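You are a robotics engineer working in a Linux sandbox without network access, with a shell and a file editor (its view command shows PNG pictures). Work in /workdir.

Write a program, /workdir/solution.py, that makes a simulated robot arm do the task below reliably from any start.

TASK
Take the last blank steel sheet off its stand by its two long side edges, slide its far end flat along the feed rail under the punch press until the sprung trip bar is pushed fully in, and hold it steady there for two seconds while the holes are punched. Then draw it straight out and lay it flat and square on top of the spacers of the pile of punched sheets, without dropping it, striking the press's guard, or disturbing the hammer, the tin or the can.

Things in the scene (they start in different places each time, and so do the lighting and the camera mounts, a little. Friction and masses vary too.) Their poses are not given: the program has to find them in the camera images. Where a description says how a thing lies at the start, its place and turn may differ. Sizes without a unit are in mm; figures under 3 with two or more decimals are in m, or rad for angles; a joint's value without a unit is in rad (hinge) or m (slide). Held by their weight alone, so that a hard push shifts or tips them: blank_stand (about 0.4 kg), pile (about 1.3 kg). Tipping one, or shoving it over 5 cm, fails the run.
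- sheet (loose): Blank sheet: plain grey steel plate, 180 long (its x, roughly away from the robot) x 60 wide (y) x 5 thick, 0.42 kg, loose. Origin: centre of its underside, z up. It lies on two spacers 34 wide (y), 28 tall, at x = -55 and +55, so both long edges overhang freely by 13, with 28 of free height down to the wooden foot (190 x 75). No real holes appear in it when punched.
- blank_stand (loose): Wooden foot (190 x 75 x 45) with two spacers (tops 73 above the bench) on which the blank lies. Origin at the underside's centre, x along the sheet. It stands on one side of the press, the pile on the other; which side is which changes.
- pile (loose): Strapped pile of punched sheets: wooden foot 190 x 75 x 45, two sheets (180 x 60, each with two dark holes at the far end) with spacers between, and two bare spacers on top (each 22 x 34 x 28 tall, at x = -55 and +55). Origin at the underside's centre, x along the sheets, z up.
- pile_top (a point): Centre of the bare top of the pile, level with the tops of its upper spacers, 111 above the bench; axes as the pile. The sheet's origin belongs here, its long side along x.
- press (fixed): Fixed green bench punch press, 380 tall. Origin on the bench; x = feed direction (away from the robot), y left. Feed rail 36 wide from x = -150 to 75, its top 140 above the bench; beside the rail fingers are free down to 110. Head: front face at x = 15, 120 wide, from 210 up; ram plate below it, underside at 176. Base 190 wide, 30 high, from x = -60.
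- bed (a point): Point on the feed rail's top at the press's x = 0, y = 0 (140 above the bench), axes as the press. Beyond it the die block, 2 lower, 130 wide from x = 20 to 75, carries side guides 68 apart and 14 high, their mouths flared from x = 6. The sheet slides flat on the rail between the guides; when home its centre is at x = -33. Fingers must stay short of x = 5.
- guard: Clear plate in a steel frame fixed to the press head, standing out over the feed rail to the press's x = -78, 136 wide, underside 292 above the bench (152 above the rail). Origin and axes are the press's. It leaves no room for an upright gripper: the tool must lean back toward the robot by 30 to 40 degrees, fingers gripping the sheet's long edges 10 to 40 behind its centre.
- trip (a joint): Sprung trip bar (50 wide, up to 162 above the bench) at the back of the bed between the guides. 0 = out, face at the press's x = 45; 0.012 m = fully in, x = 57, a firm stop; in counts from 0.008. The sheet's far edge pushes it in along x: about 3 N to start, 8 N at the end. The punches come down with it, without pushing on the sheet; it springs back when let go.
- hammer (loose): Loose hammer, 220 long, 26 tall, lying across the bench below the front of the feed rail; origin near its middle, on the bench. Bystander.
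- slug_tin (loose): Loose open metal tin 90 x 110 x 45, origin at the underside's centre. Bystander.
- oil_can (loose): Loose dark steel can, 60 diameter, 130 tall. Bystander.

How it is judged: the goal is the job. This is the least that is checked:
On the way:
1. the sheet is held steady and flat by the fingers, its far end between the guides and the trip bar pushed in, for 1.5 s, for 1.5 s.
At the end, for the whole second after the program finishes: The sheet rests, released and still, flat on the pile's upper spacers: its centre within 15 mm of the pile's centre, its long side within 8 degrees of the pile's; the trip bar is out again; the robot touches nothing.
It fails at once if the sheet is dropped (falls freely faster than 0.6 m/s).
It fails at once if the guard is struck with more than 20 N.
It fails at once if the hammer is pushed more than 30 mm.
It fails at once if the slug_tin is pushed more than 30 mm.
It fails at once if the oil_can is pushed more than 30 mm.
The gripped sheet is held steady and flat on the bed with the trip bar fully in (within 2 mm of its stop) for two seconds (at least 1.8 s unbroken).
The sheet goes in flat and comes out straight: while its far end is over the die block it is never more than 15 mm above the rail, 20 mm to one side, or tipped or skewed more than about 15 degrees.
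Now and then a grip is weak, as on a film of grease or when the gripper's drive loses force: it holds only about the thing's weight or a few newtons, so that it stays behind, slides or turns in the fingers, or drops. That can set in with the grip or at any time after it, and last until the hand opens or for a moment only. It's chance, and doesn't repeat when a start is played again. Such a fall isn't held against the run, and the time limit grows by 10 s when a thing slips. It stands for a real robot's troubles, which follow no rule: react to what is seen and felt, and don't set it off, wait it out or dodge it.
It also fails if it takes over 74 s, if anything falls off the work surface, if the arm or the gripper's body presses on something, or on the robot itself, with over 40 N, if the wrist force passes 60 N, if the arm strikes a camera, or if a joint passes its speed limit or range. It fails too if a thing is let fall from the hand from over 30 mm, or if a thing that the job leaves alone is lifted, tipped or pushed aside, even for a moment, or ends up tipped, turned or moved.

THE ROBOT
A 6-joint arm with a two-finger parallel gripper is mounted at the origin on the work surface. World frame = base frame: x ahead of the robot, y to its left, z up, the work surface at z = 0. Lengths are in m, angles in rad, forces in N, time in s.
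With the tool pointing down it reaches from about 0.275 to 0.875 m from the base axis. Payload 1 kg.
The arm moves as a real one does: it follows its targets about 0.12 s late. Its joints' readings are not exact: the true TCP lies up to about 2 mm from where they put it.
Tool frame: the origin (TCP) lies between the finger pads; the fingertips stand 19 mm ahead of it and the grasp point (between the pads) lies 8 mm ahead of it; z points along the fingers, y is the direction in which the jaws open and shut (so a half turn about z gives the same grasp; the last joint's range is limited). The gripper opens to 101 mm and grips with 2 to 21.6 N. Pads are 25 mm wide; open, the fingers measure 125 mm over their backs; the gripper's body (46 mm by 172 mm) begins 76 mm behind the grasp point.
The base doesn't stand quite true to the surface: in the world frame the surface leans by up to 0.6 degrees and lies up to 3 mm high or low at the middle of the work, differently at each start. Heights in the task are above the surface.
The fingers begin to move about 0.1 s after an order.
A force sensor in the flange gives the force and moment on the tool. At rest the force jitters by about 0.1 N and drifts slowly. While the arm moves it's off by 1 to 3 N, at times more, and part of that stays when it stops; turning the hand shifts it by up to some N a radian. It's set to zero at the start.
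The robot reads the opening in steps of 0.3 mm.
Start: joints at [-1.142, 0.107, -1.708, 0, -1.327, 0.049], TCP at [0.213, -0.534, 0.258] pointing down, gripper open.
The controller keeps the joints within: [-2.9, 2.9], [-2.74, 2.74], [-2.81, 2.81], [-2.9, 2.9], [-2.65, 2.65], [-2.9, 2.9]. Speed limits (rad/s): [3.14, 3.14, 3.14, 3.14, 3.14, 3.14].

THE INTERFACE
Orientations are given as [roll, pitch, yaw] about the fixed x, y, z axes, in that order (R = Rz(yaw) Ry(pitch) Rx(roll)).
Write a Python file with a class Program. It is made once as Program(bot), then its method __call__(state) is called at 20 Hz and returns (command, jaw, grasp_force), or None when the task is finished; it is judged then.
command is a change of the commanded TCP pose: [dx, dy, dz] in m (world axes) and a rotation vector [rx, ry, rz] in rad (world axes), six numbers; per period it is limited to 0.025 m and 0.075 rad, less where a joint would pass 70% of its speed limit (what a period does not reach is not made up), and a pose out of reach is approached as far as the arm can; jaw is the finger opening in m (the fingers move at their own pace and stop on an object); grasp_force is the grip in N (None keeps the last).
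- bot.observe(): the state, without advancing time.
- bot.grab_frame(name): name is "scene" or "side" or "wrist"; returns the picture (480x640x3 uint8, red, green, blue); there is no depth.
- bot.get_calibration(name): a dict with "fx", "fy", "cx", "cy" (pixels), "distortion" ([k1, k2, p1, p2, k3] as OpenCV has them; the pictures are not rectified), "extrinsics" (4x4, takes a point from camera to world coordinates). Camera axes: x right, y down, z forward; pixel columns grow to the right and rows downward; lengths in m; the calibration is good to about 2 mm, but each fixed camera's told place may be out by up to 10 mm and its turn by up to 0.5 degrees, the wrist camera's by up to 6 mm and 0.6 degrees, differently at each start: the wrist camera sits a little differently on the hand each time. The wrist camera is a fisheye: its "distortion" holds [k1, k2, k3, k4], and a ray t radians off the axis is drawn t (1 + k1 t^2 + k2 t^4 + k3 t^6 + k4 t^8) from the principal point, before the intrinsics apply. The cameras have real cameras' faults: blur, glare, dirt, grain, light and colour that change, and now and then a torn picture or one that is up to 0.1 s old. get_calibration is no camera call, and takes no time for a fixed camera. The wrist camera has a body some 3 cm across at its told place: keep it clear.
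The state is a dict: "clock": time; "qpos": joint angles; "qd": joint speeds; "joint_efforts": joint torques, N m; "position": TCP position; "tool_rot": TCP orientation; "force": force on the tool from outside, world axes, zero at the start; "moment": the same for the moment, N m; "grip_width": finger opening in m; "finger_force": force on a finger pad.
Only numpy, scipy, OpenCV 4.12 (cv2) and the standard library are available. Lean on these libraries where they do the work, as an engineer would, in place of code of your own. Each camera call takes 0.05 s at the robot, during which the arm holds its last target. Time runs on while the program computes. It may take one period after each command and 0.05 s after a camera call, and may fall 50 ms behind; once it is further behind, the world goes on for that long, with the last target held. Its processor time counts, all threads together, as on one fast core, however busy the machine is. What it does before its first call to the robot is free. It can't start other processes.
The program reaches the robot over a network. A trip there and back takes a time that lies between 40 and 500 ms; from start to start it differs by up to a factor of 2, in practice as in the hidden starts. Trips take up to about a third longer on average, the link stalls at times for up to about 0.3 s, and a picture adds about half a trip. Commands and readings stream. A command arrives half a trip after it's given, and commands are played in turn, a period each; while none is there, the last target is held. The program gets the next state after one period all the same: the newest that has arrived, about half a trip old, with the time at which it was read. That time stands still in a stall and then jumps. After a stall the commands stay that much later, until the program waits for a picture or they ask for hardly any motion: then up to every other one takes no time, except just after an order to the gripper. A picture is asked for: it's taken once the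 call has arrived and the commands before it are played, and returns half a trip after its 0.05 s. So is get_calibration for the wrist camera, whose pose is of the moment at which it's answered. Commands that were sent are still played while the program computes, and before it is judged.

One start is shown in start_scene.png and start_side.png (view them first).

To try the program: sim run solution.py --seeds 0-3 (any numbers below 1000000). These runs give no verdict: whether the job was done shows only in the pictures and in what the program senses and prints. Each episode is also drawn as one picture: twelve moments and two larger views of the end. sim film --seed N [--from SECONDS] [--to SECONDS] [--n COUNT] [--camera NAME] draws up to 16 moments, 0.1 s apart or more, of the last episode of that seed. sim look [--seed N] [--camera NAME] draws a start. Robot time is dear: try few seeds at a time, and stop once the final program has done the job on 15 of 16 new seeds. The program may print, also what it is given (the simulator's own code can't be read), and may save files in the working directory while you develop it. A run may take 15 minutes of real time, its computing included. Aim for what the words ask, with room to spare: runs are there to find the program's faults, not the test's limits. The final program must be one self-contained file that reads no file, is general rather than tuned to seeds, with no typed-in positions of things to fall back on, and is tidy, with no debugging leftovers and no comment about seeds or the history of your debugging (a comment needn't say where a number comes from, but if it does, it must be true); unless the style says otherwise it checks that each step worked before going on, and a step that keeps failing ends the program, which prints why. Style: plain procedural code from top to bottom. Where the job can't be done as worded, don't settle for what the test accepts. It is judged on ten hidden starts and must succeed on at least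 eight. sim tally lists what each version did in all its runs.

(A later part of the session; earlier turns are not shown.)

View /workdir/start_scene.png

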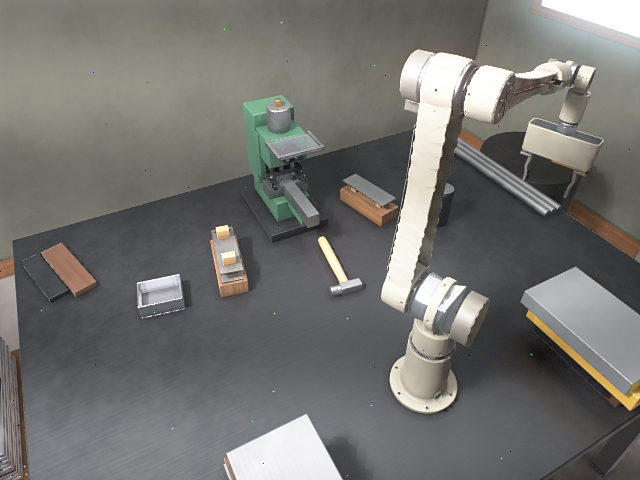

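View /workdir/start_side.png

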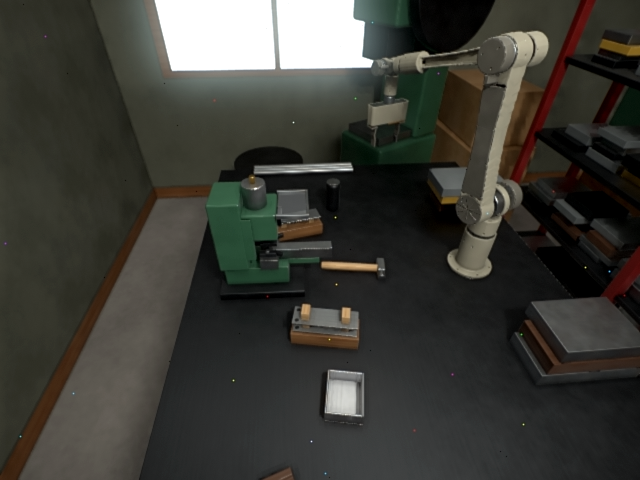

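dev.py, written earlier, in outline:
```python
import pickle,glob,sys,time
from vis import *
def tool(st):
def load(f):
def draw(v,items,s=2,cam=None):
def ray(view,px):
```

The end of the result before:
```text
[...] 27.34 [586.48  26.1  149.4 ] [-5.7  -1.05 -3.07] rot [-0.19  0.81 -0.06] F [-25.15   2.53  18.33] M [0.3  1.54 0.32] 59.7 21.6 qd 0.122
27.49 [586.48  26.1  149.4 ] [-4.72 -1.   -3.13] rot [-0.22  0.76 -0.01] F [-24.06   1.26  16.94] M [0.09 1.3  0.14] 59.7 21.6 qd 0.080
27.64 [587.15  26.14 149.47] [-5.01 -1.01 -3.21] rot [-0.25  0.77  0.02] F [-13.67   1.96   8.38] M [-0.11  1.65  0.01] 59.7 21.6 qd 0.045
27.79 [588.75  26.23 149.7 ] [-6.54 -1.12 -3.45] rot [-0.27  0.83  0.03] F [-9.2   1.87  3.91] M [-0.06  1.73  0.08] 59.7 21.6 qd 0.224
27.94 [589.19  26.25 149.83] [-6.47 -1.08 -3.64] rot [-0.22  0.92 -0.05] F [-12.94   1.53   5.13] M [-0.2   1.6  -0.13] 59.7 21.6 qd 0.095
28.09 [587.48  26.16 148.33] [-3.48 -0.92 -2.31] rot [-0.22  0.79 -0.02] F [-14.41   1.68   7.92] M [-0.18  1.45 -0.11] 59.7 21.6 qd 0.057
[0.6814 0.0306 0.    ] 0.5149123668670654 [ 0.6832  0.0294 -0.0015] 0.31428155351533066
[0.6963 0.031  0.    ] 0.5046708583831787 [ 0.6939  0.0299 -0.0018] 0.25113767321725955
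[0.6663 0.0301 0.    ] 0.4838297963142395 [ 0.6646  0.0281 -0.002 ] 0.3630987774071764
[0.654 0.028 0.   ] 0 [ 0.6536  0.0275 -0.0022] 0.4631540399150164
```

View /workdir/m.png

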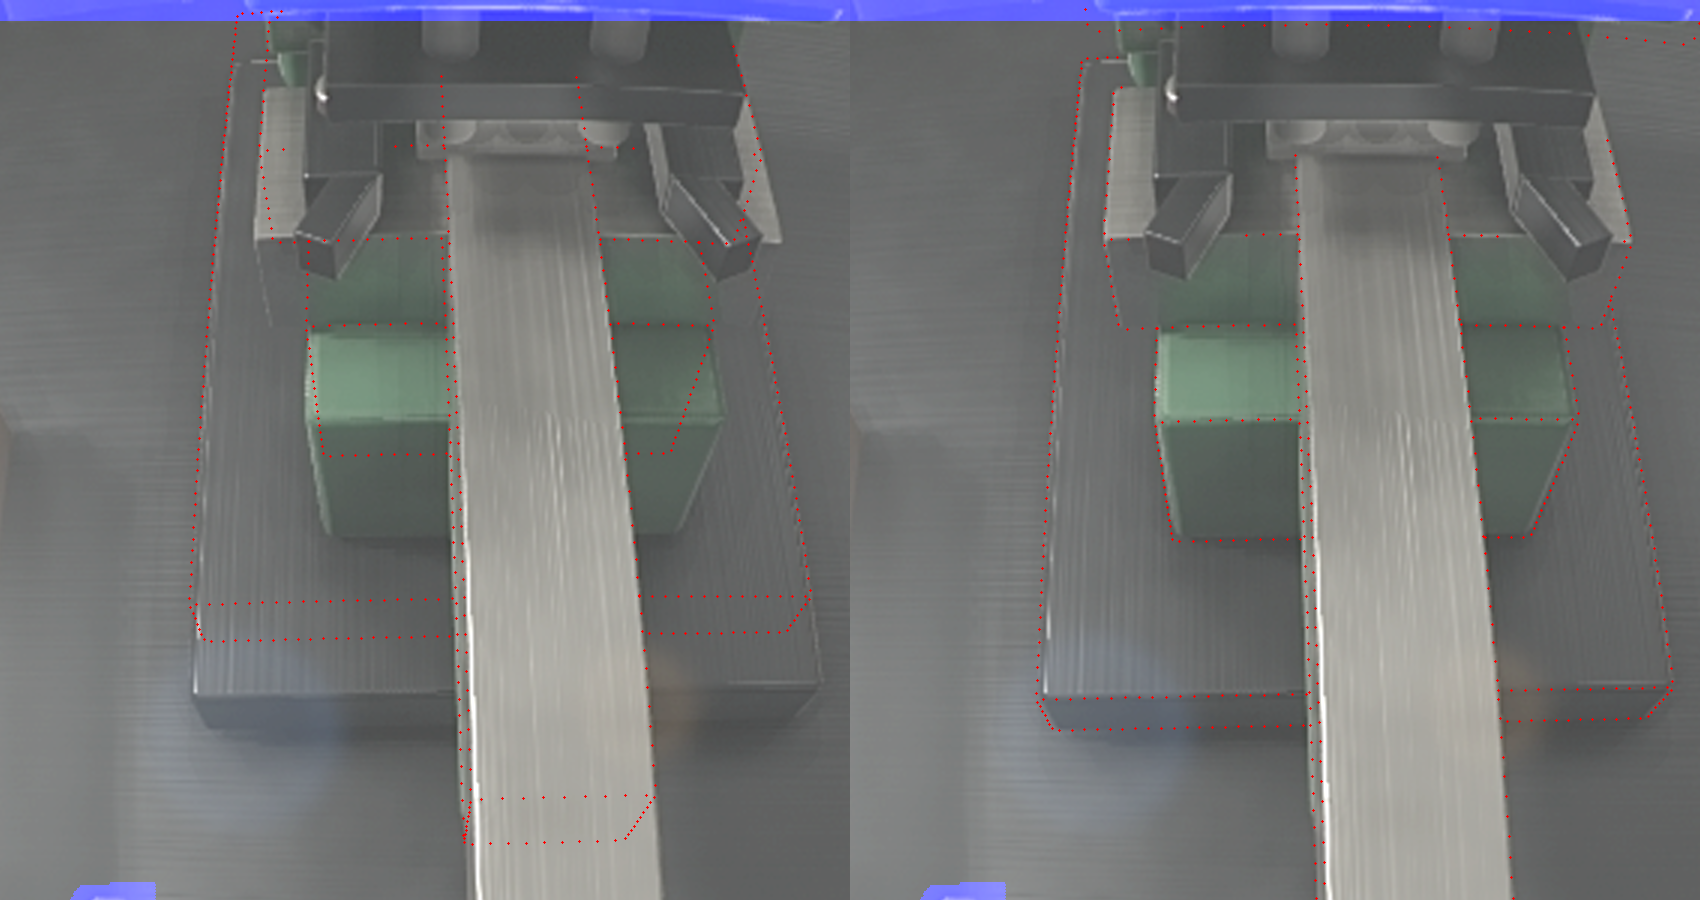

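```bash
cd /workdir; cat try.py > surv.py; cat >> surv.py <<'E'
def find_things(press, views):
    _REC['coarse']=press
    raise Failure('survey only')
def calibrate_mount(arm, views): return views
E
sed -i "s#data/r_%d#data/s_%d#" surv.py; sim run surv.py --seeds 4-15 | grep -E "seed.*ran|coarse|peaks" | cut -c1-150
python3 - <<'E'
from dev import *
np.set_printoptions(precision=3)
D=pickle.load(open('data/r_179922416504.pkl','rb'))
for st,T,j in D['log']:
    if 25.2<st['clock']<26.3: print('%.2f'%st['clock'],st['qd'],(st['qpos']*1e3%100).round(1),st['joint_efforts'],st['finger_force'])
E
```

```text
seed 4: ran (9.02 s, 0.52 s of it while the program computed)
  peaks (forces smoothed over 0.04 s; joint_speed as a share of its limit): {'wrist_N': 1.32, 'joint_speed': 0.66}
    0.00 coarse press [ 0.653 -0.027  0.   ] 0.561
seed 5: ran (8.94 s, 0.45 s of it while the program computed)
  peaks (forces smoothed over 0.04 s; joint_speed as a share of its limit): {'wrist_N': 1.2, 'joint_speed': 0.62}
    0.00 coarse press [ 0.627 -0.012  0.   ] 0.63
seed 6: ran (8.86 s, 0.34 s of it while the program computed)
  peaks (forces smoothed over 0.04 s; joint_speed as a share of its limit): {'wrist_N': 1.26, 'joint_speed': 0.64}
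    0.00 coarse press [0.606 0.039 0.   ] 0.579
seed 7: ran (9.48 s, 0.48 s of it while the program computed)
  peaks (forces smoothed over 0.04 s; joint_speed as a share of its limit): {'wrist_N': 1.3, 'joint_speed': 0.7}
    0.00 coarse press [0.582 0.071 0.   ] 0.525
seed 8: ran (8.27 s, 0.2 s of it while the program computed)
  peaks (forces smoothed over 0.04 s; joint_speed as a share of its limit): {'wrist_N': 1.42, 'joint_speed': 0.67}
    0.00 coarse press [ 0.603 -0.064  0.   ] 0.57
seed 9: ran (8.77 s, 0.23 s of it while the program computed)
  peaks (forces smoothed over 0.04 s; joint_speed as a share of its limit): {'wrist_N': 1.34, 'joint_speed': 0.62}
    0.00 coarse press [ 0.709 -0.042  0.   ] 0.577
seed 10: ran (8.78 s, 0.54 s of it while the program computed)
  peaks (forces smoothed over 0.04 s; joint_speed as a share of its limit): {'wrist_N': 1.3, 'joint_speed': 0.64}
    0.00 coarse press [ 0.633 -0.038  0.   ] 0.547
seed 11: ran (8.4 s, 0.22 s of it while the program computed)
  peaks (forces smoothed over 0.04 s; joint_speed as a share of its limit): {'wrist_N': 1.3, 'joint_speed': 0.49}
    0.00 coarse press [ 0.675 -0.087  0.   ] 0.561
seed 12: ran (8.75 s, 0.39 s of it while the program computed)
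  peaks (forces smoothed over 0.04 s; joint_speed as a share of its limit): {'wrist_N': 1.32, 'joint_speed': 0.7}
    0.00 coarse press [0.618 0.07  0.   ] 0.546
seed 13: ran (8.66 s, 0.38 s of it while the program computed)
  peaks (forces smoothed over 0.04 s; joint_speed as a share of its limit): {'wrist_N': 1.31, 'joint_speed': 0.6}
    0.00 coarse press [0.67  0.021 0.   ] 0.646
seed 14: ran (8.34 s, 0.23 s of it while the program computed)
  peaks (forces smoothed over 0.04 s; joint_speed as a share of its limit): {'wrist_N': 1.32, 'joint_speed': 0.58}
    0.00 coarse press [0.611 0.042 0.   ] 0.539
seed 15: ran (8.85 s, 0.22 s of it while the program computed)
  peaks (forces smoothed over 0.04 s; joint_speed as a share of its limit): {'wrist_N': 1.36, 'joint_speed': 0.7}
    0.00 coarse press [0.605 0.002 0.   ] 0.523
25.22 [-0.001  0.009  0.007 -0.003  0.003 -0.001] [74.2 54.5 84.5 66.6 84.7 54.1] [-1.678 -4.393 14.998 -1.09   1.883 -0.08 ] 21.60099059343338
25.27 [-0.001  0.01   0.005 -0.003  0.004  0.002] [74.1 55.  84.8 66.4 84.9 54.2] [-1.664 -4.383 14.975 -1.099  1.909 -0.038] 21.601047813892365
25.32 [-0.002  0.008  0.006 -0.002  0.007  0.004] [74.1 55.4 85.1 66.2 85.  54.3] [-1.688 -4.332 15.016 -1.073  1.89  -0.041] 21.601711213588715
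25.38 [-0.002  0.013  0.005 -0.005  0.006  0.005] [74.  55.9 85.4 66.  85.2 54.5] [-1.691 -4.36  15.022 -1.051  1.9   -0.057] 21.6010719537735
25.42 [ 0.     0.003  0.003 -0.005 -0.011  0.004] [74.  56.1 85.7 66.  85.  54.5] [-1.784 -4.177 15.049 -1.088  1.943 -0.022] 21.601262390613556
25.47 [ 0.001  0.007  0.004  0.008 -0.009  0.014] [74.1 56.3 85.9 65.9 84.9 54.7] [-1.885 -3.829 15.14  -1.119  1.996 -0.06 ] 21.59982919692993
25.52 [-0.003 -0.003 -0.001 -0.077  0.039  0.053] [74.2 56.4 86.2 65.9 84.1 55.5] [-2.01  -3.637 15.145 -1.148  2.095 -0.072] 21.60548686981201
25.57 [-0.01   0.006 -0.004 -0.077  0.038  0.012] [74.2 56.4 86.3 65.7 83.5 55.8] [-2.104 -3.116 15.247 -1.154  2.138 -0.063] 21.57673716545105
25.62 [ 0.017  0.001  0.026  0.211 -0.183 -0.131] [74.1 56.6 86.5 65.8 83.1 55.8] [-1.989 -3.038 15.276 -1.17   2.234 -0.072] 21.593936383724213
25.67 [-0.007  0.005  0.005 -0.014  0.03   0.029] [74.  56.7 86.5 65.7 83.2 56.1] [-1.986 -2.76  15.502 -1.139  2.245 -0.09 ] 21.609677374362946
25.72 [-0.021 -0.005 -0.032 -0.118  0.173  0.117] [74.3 56.5 86.8 65.8 81.7 56.5] [-2.123 -2.496 15.305 -1.211  2.28  -0.098] 21.600363850593567
25.77 [ 0.011 -0.003  0.006 -0.079 -0.086  0.008] [74.2 56.8 87.1 65.2 81.3 55.8] [-1.991 -2.799 15.184 -1.16   2.325 -0.088] 21.55418336391449
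25.82 [ 0.036 -0.009  0.043  0.125 -0.235 -0.064] [73.6 57.2 86.9 65.1 83.3 54.4] [-1.527 -3.172 15.357 -1.086  2.208 -0.072] 21.59806340932846
25.87 [-0.023 -0.    -0.015 -0.044  0.095  0.015] [73.7 57.  86.6 64.8 83.6 54.9] [-1.823 -2.867 15.311 -1.099  2.235 -0.053] 21.60468488931656
25.92 [-0.026  0.01  -0.035 -0.115  0.211  0.092] [74.1 56.8 87.  65.  81.7 55.5] [-1.858 -2.884 15.309 -1.079  2.305 -0.054] 21.6065713763237
25.97 [ 0.025 -0.011  0.011  0.134 -0.172 -0.094] [74.  57.  87.2 64.9 81.4 55.2] [-1.781 -2.95  15.211 -1.088  2.322 -0.05 ] 21.62106156349182
26.02 [ 0.034 -0.01   0.042  0.094 -0.202 -0.04 ] [73.4 57.1 86.9 65.2 83.  54.3] [-1.508 -2.926 15.256 -1.05   2.226 -0.062] 21.60356730222702
26.07 [-0.033  0.012 -0.013 -0.031  0.114 -0.011] [73.4 57.  86.6 64.6 83.9 55.2] [-1.686 -2.931 15.233 -1.029  2.198 -0.071] 21.605531573295593
26.12 [-0.049  0.024 -0.039 -0.103  0.243  0.012] [73.6 56.9 86.8 64.6 82.8 55.6] [-1.709 -2.938 15.229 -1.063  2.327 -0.056] 21.59982204437256
26.18 [ 0.016 -0.009 -0.002  0.166 -0.139 -0.133] [73.9 56.8 87.2 65.  80.8 55.3] [-1.67  -2.945 15.216 -1.07   2.417 -0.058] 21.60163164138794
26.22 [ 0.03  -0.017  0.034  0.02  -0.139  0.022] [73.2 57.1 86.9 65.1 82.9 54.2] [-1.416 -2.949 15.237 -1.049  2.211 -0.062] 21.60232901573181
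26.27 [-0.035  0.012 -0.013 -0.055  0.125  0.001] [73.2 57.  86.6 64.6 83.8 55.2] [-1.619 -2.947 15.202 -1.043  2.204 -0.068] 21.59802407026291
```

```bash
cd /workdir; cat > t13.py <<'E'
from dev import *
F=sorted(glob.glob('data/s_*'))
I=[]
for f in F:
    D=pickle.load(open(f,'rb'));W=[v['im'] for v in D['views'] if v['cam']=='wrist']
    I.append(np.hstack([cv2.resize(W[i],None,fx=.5,fy=.5,interpolation=cv2.INTER_AREA) for i in (4,2,0)]))
cv2.imwrite('m.png',np.vstack([np.hstack(I[i:i+2]) for i in range(0,12,2)])[...,::-1])
E
python3 t13.py
```

View /workdir/m.png

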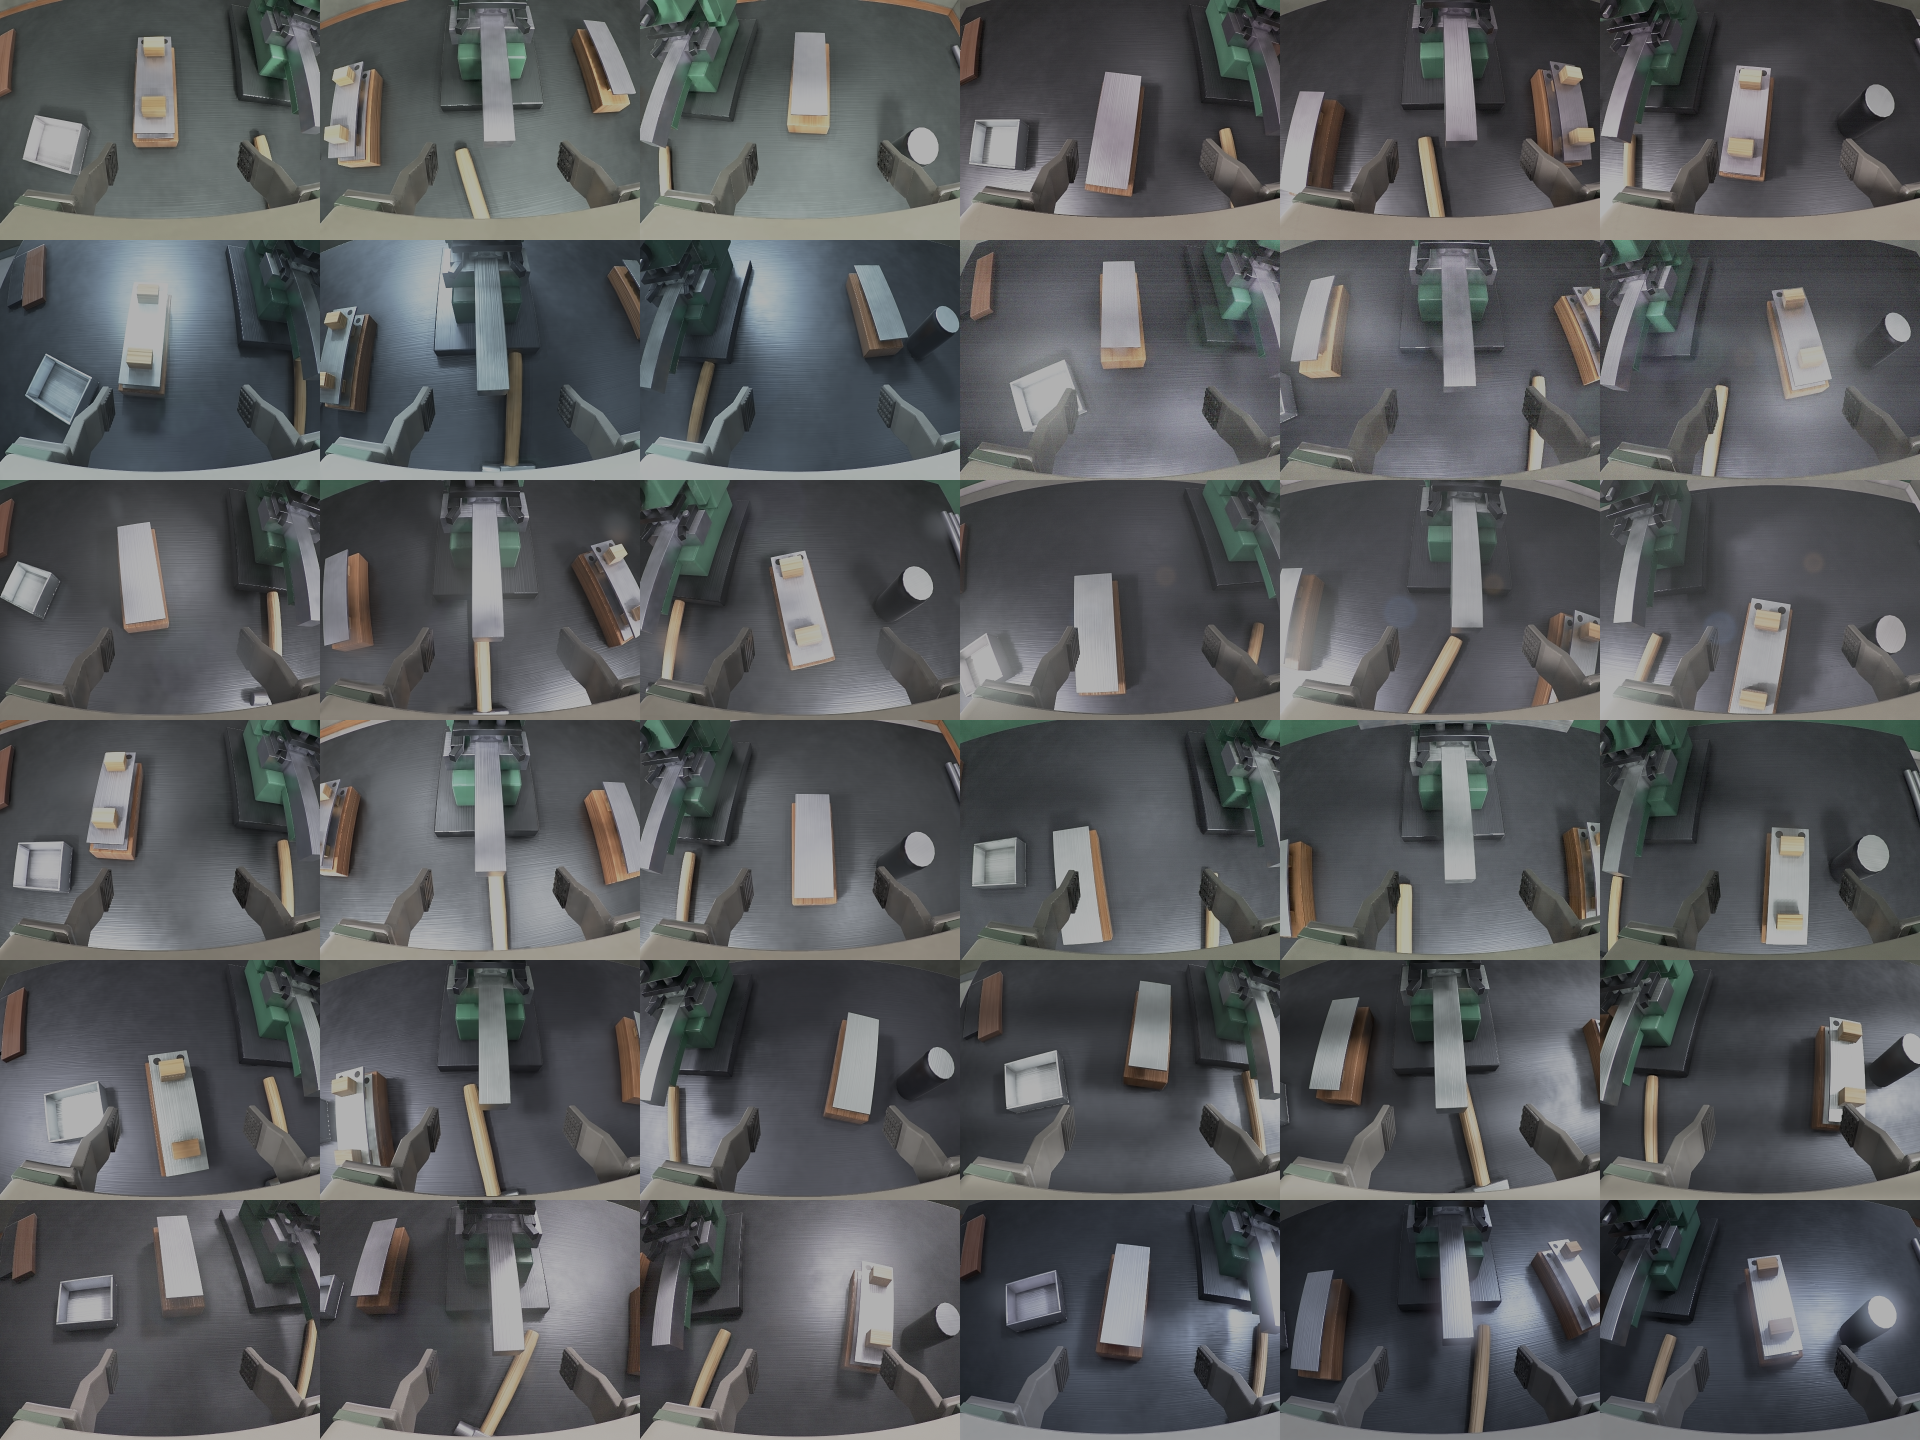

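```bash
cd /workdir; cat > prep.py <<'E'
from dev import *
import importlib; T=importlib.import_module('try')
from types import SimpleNamespace
out=[]
for f in sorted(glob.glob('data/s_*'))+['data/r_179922377658.pkl','data/r_179922416504.pkl','data/r_179922416851.pkl','data/r_179922418613.pkl']:
    V=load(f);W=[v for v in V if v['cam']=='wrist'][:6]
    arm=SimpleNamespace(told_mount=W[0]['mount'],state=W[0]['st'])
    vs=T.calibrate_mount(arm,[T.View(*v['view']) for v in W])
    P=search(PRESS,[V[0]['view'],V[1]['view']],pose(.6,0),.2,.25,.45,.024)[0][0]
    out.append(dict(f=f,P=P,M=arm.mount,views=[tuple(v) for v in vs],W=[{k:v[k] for k in('im','st','k')} for v in W]))
pickle.dump(out,open('data/prep.pkl','wb'))
E
python3 prep.py
cat > t14.py <<'E'
from dev import *
np.set_printoptions(precision=2)
def metr(model,views,T):
    p,d=box_edges(model,.004);o=[]
    for v in views:
        C=np.linalg.inv(v.frame)@T;ok=in_sight(model,p,np.linalg.inv(C)[:3,3]);ok&=in_clear(v,project(v,apply(C,p)))
        q=apply(C,p[ok]);f,n,w=find_edges(v,q,d[ok]@C[:3,:3].T,3);m=((project(v,q)-f)*n).sum(1)
        o.append(np.c_[m,w,d[ok,0]])
    m,w,l=np.vstack(o).T;l=l>.5
    a=(abs(m)<1)&(w>.1);b=w*np.exp(-m*m/2)
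    return np.sqrt(a[l].mean()*a[~l].mean()),np.sqrt(b[l].mean()*b[~l].mean()),b[~l].mean()
res=[]
for D in pickle.load(open('data/prep.pkl','rb')):
    V=[View(*v) for v in D['views']];t=time.process_time()
    r=search(PRESS,V[2:3],D['P'],.036,.03,.12,.006)[0][0];r,_=refine(PRESS,V[2:3],r,ON_BENCH)
    x0=(np.linalg.inv(r)@D['P'])[0,3];C=[]
    for dx in np.arange(-.032,.033,.004):
        T,_=refine(PRESS,V[2:3],r@pose(x0+dx),ON_BENCH,(5,3));C.append((T,*metr(PRESS,V[2:3],T),*metr(PRESS,V[0::2],T)))
    S=np.array([c[1:] for c in C]);b=np.argmax(S[:,1]+S[:,4]);far=np.array([np.linalg.norm(c[0][:3,3]-C[b][0][:3,3])>.004 for c in C])
    print(D['f'][-10:],(C[b][0][:3,3]-D['P'][:3,3])*1e3,Rotation.from_matrix(C[b][0][:3,:3]).as_rotvec(degrees=True),S[b],'ratio',S[b]/S[far].max(0),'hits',(~far).sum(),'%.1f'%(time.process_time()-t))
    res.append(C[b][0])
pickle.dump(res,open('data/press.pkl','wb'))
E
python3 t14.py
```

```text
0.00 mount [-2.614 -0.326 -3.351] [0.42, 0.56, 0.41]
0.00 mount [-3.144 -3.564 -3.285] [0.47, 0.22, 0.56]
0.00 mount [-2.082  2.647  1.995] [0.87, 0.88, 0.59]
0.00 mount [-1.99  -1.967  4.923] [0.21, 0.7, 0.7]
0.00 mount [0.174 2.712 2.018] [0.75, 0.75, 0.49]
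0.00 mount [-0.357 -2.212  3.303] [0.5, 0.82, 0.83]
0.00 mount [ 2.357  3.646 -1.912] [0.6, 0.6, 0.36]
0.00 mount [ 3.109 -0.802 -1.065] [0.58, 0.59, 0.58]
0.00 mount [-0.588 -2.698  4.23 ] [0.54, 0.82, 0.82]
0.00 mount [-3.434 -0.14   4.424] [0.48, 0.78, 0.56]
0.00 mount [ 1.178 -1.551  2.006] [0.9, 0.9, 0.9]
0.00 mount [-3.473  5.219  3.981] [0.86, 0.6, 0.56]
0.00 mount [-2.268 -0.145  3.239] [0.51, 0.9, 0.59]
0.00 mount [ 1.328 -2.408  2.356] [0.32, 0.36, 0.22]
0.00 mount [ 2.814 -0.191  0.281] [0.87, 0.87, 0.87]
0.00 mount [0.652 4.157 1.548] [0.63, 0.63, 0.47]
424851.pkl [-4.38 -4.81 -1.3 ] [-0.83 -0.26 -5.84] [0.61 0.48 0.47 0.31 0.23 0.18] ratio [1.4  1.34 2.04 1.15 1.23 1.51] hits 3 1.1
424954.pkl [ 3.5  -4.51 -0.7 ] [-0.24 -0.65 -2.74] [0.57 0.43 0.4  0.33 0.24 0.18] ratio [1.37 1.2  1.71 1.5  1.29 1.73] hits 3 1.1
425139.pkl [-0.43 -1.43  0.72] [-0.29 -0.9  -3.71] [0.62 0.46 0.39 0.35 0.26 0.16] ratio [1.38 1.2  1.68 1.12 1.05 1.  ] hits 3 1.1
425234.pkl [ 2.75 -5.77  0.06] [-0.75 -0.36 -1.19] [0.6  0.45 0.4  0.29 0.21 0.16] ratio [1.45 1.36 2.01 1.03 1.13 1.32] hits 3 1.1
426366.pkl [-1.41 10.33 -4.23] [-0.6  -0.51 -5.77] [0.59 0.46 0.41 0.36 0.25 0.19] ratio [1.43 1.33 2.2  1.37 1.32 1.38] hits 4 1.2
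426390.pkl [  0.47 -21.15  -5.1 ] [-0.87  0.07  5.07] [0.48 0.39 0.32 0.33 0.24 0.19] ratio [1.38 1.26 1.65 1.16 1.2  1.52] hits 3 1.1
426876.pkl [-3.95 -0.92 -2.3 ] [-0.55 -0.16 -4.71] [0.68 0.45 0.41 0.33 0.24 0.18] ratio [1.45 1.19 1.84 1.19 1.07 1.34] hits 3 1.1
427210.pkl [-9.74 -4.12 -4.9 ] [-0.9  -0.62 -0.23] [0.62 0.47 0.4  0.37 0.25 0.17] ratio [1.48 1.28 1.69 1.17 0.97 1.07] hits 3 1.2
427704.pkl [ 2.29  2.36 -2.89] [-0.88 -0.2  -3.17] [0.67 0.47 0.42 0.31 0.23 0.19] ratio [1.44 1.2  1.76 1.3  1.25 1.76] hits 4 1.0
427735.pkl [0.55 2.16 1.03] [-0.74 -1.18 -5.07] [0.66 0.46 0.41 0.31 0.23 0.18] ratio [1.49 1.21 1.68 1.21 1.15 1.3 ] hits 3 1.0
428139.pkl [  0.4  -13.31  -2.73] [ 0.08 -0.56  6.56] [0.51 0.38 0.29 0.3  0.21 0.15] ratio [1.21 1.16 1.39 1.26 1.33 1.26] hits 3 1.1
428387.pkl [ 10.43 -13.62  -5.13] [-0.28 -0.92 -6.3 ] [0.55 0.41 0.36 0.34 0.23 0.16] ratio [1.29 1.21 1.65 1.36 1.2  1.59] hits 4 1.1
377658.pkl [ 1.86 -7.83 -1.1 ] [-0.76 -1.08 -3.95] [0.64 0.41 0.3  0.36 0.24 0.13] ratio [1.33 1.02 1.21 1.1  0.89 0.85] hits 3 1.1
416504.pkl [7.18 4.99 2.58] [-0.73 -0.37 -6.93] [0.6  0.42 0.41 0.31 0.25 0.16] ratio [1.32 1.18 1.64 1.02 1.06 1.32] hits 4 1.1
416851.pkl [ -8.86 -11.62  -2.19] [-0.36 -0.61  3.14] [0.51 0.38 0.25 0.3  0.23 0.15] ratio [1.27 1.11 1.32 1.   1.   1.  ] hits 2 1.1
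418613.pkl [ 5.2  -8.3  -3.32] [-0.78 -0.22  8.08] [0.53 0.42 0.4  0.31 0.22 0.17] ratio [1.26 1.26 1.83 1.15 1.12 1.26] hits 3 1.2
```

```bash
cd /workdir; cat > t15.py <<'E'
from dev import *
np.set_printoptions(precision=2)
def hand_pts(w):
    lines = [BODY_EDGE / 1000]
    for side, outline in itertools.product((-1, 1), FINGER_OUTLINES):
        corners = (outline / 1000 + (0, w / 2, 0)) * (1, side, 1)
        lines += zip(corners[:-1], corners[1:])
    points, directions = [], []
    for a, b in lines:
        length = np.linalg.norm(b - a)
        along = np.linspace(0.1, 0.9, int(np.clip(length / 0.002, 3, 20)))[:, None]
        points.append(a + along * (b - a)); directions.append(np.tile((b - a) / length, (len(along), 1)))
    return np.vstack(points), np.vstack(directions)
ims=[];Ms=[]
for D in pickle.load(open('data/prep.pkl','rb')):
    V=[View(*v) for v in D['views']];t=time.process_time()
    v=V[0]._replace(image=np.dstack([V[i].image for i in (0,2,4)]),clear=whole_picture())
    p,d=hand_pts(D['W'][0]['st']['grip_width']);C=np.linalg.inv(M0);g=[(v,np.eye(4),apply(C,p),d@C[:3,:3].T)]
    sp=np.array([.004]*3+[.006]*3)
    fits=[fit_edges(lambda T:g,pose(*(M0[:3,:3].T@s)),sp,(14,7,3)) for s in itertools.product((-.004,0,.004),repeat=3)]
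    q=np.array([f[1] for f in fits]);X,s=fit_edges(lambda T:g,fits[q.argmax()][0],sp,(3,2.5));M=M0@np.linalg.inv(X);Ms.append(M)
    print(D['f'][-10:],(M-M0)[:3,3]*1e3,(D['M']-M0)[:3,3]*1e3,Rotation.from_matrix(X[:3,:3]).as_rotvec(degrees=True),'%.2f'%s,np.sort(q)[::-1][[0,2,5,10,15]],'%.2f'%(time.process_time()-t))
    c=np.mean([D['W'][i]['im'] for i in (0,2,4)],0);c=(np.clip((c-c.min())/(np.percentile(c,99)-c.min()),0,1)**.8*255).astype('u1');c=cv2.resize(c,None,fx=3,fy=3,interpolation=cv2.INTER_CUBIC)
    for u in project(v,apply(np.linalg.inv(M),p)): cv2.circle(c,tuple(((u+.5)*3-.5).round().astype(int)),2,(255,0,0),-1)
    ims.append(c[800:])
cv2.imwrite('m.png',np.vstack([ims[i] for i in (0,1,13)])[...,::-1]);pickle.dump(Ms,open('data/mounts.pkl','wb'))
E
python3 t15.py
```

View /workdir/m.png

```text
424851.pkl [-2.61 -0.03 -3.56] [-2.64 -0.26 -3.49] [ 0.02 -0.14 -0.31] 0.62 [0.68 0.68 0.68 0.54 0.45] 0.63
424954.pkl [-5.04 -1.61 -1.08] [-3.15 -3.5  -3.44] [ 0.28 -0.18  0.14] 0.83 [0.85 0.85 0.58 0.54 0.2 ] 0.63
425139.pkl [-2.14  2.61  1.87] [-2.1   2.72  1.85] [-0.33  0.18 -0.33] 0.87 [0.98 0.98 0.97 0.97 0.6 ] 0.61
425234.pkl [-1.85 -1.95  4.82] [-2.01 -1.9   4.78] [-0.2  -0.17 -0.17] 0.77 [0.85 0.83 0.82 0.61 0.49] 0.62
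426366.pkl [0.14 2.7  1.85] [0.15 2.77 1.87] [0.05 0.28 0.36] 0.76 [0.9  0.9  0.9  0.57 0.53] 0.60
426390.pkl [-0.52 -2.09  3.01] [-0.38 -2.15  3.17] [ 0.45 -0.07 -0.13] 0.62 [0.78 0.76 0.63 0.5  0.49] 0.63
426876.pkl [ 2.33  3.66 -2.04] [ 2.34  3.72 -2.05] [ 0.12 -0.17 -0.23] 0.66 [0.78 0.76 0.76 0.51 0.43] 0.59
427210.pkl [ 3.08 -0.86 -1.24] [ 3.09 -0.74 -1.21] [-0.07  0.35  0.26] 0.73 [0.81 0.8  0.79 0.68 0.45] 0.60
427704.pkl [-0.96 -2.3   4.03] [-0.61 -2.63  4.09] [ 0.17  0.05 -0.03] 0.82 [0.85 0.83 0.83 0.58 0.55] 0.60
427735.pkl [-3.41  0.25  4.25] [-3.45 -0.08  4.28] [-0.04 -0.19 -0.06] 0.79 [0.8  0.8  0.64 0.57 0.52] 0.59
428139.pkl [ 1.14 -1.46  1.88] [ 1.15 -1.48  1.87] [ 0.05 -0.16 -0.13] 0.89 [1.   0.98 0.97 0.62 0.59] 0.59
428387.pkl [-3.47  5.31  3.86] [-3.49  5.29  3.83] [-0.46 -0.12 -0.09] 0.93 [1.   1.   0.98 0.6  0.55] 0.63
377658.pkl [-2.27 -0.01  3.09] [-2.29 -0.08  3.1 ] [-0.18 -0.13 -0.2 ] 0.90 [0.94 0.93 0.61 0.57 0.53] 0.55
416504.pkl [ 1.41 -2.41  2.39] [ 1.31 -2.34  2.22] [-0.11 -0.38 -0.32] 0.58 [0.65 0.63 0.47 0.33 0.28] 0.70
416851.pkl [ 2.76 -0.13  0.14] [ 2.79 -0.13  0.14] [-0.04  0.17  0.27] 0.89 [0.95 0.94 0.94 0.93 0.65] 0.59
418613.pkl [0.63 4.29 1.38] [0.63 4.23 1.4 ] [-0.19 -0.05 -0.24] 0.70 [0.78 0.78 0.77 0.62 0.48] 0.61
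```

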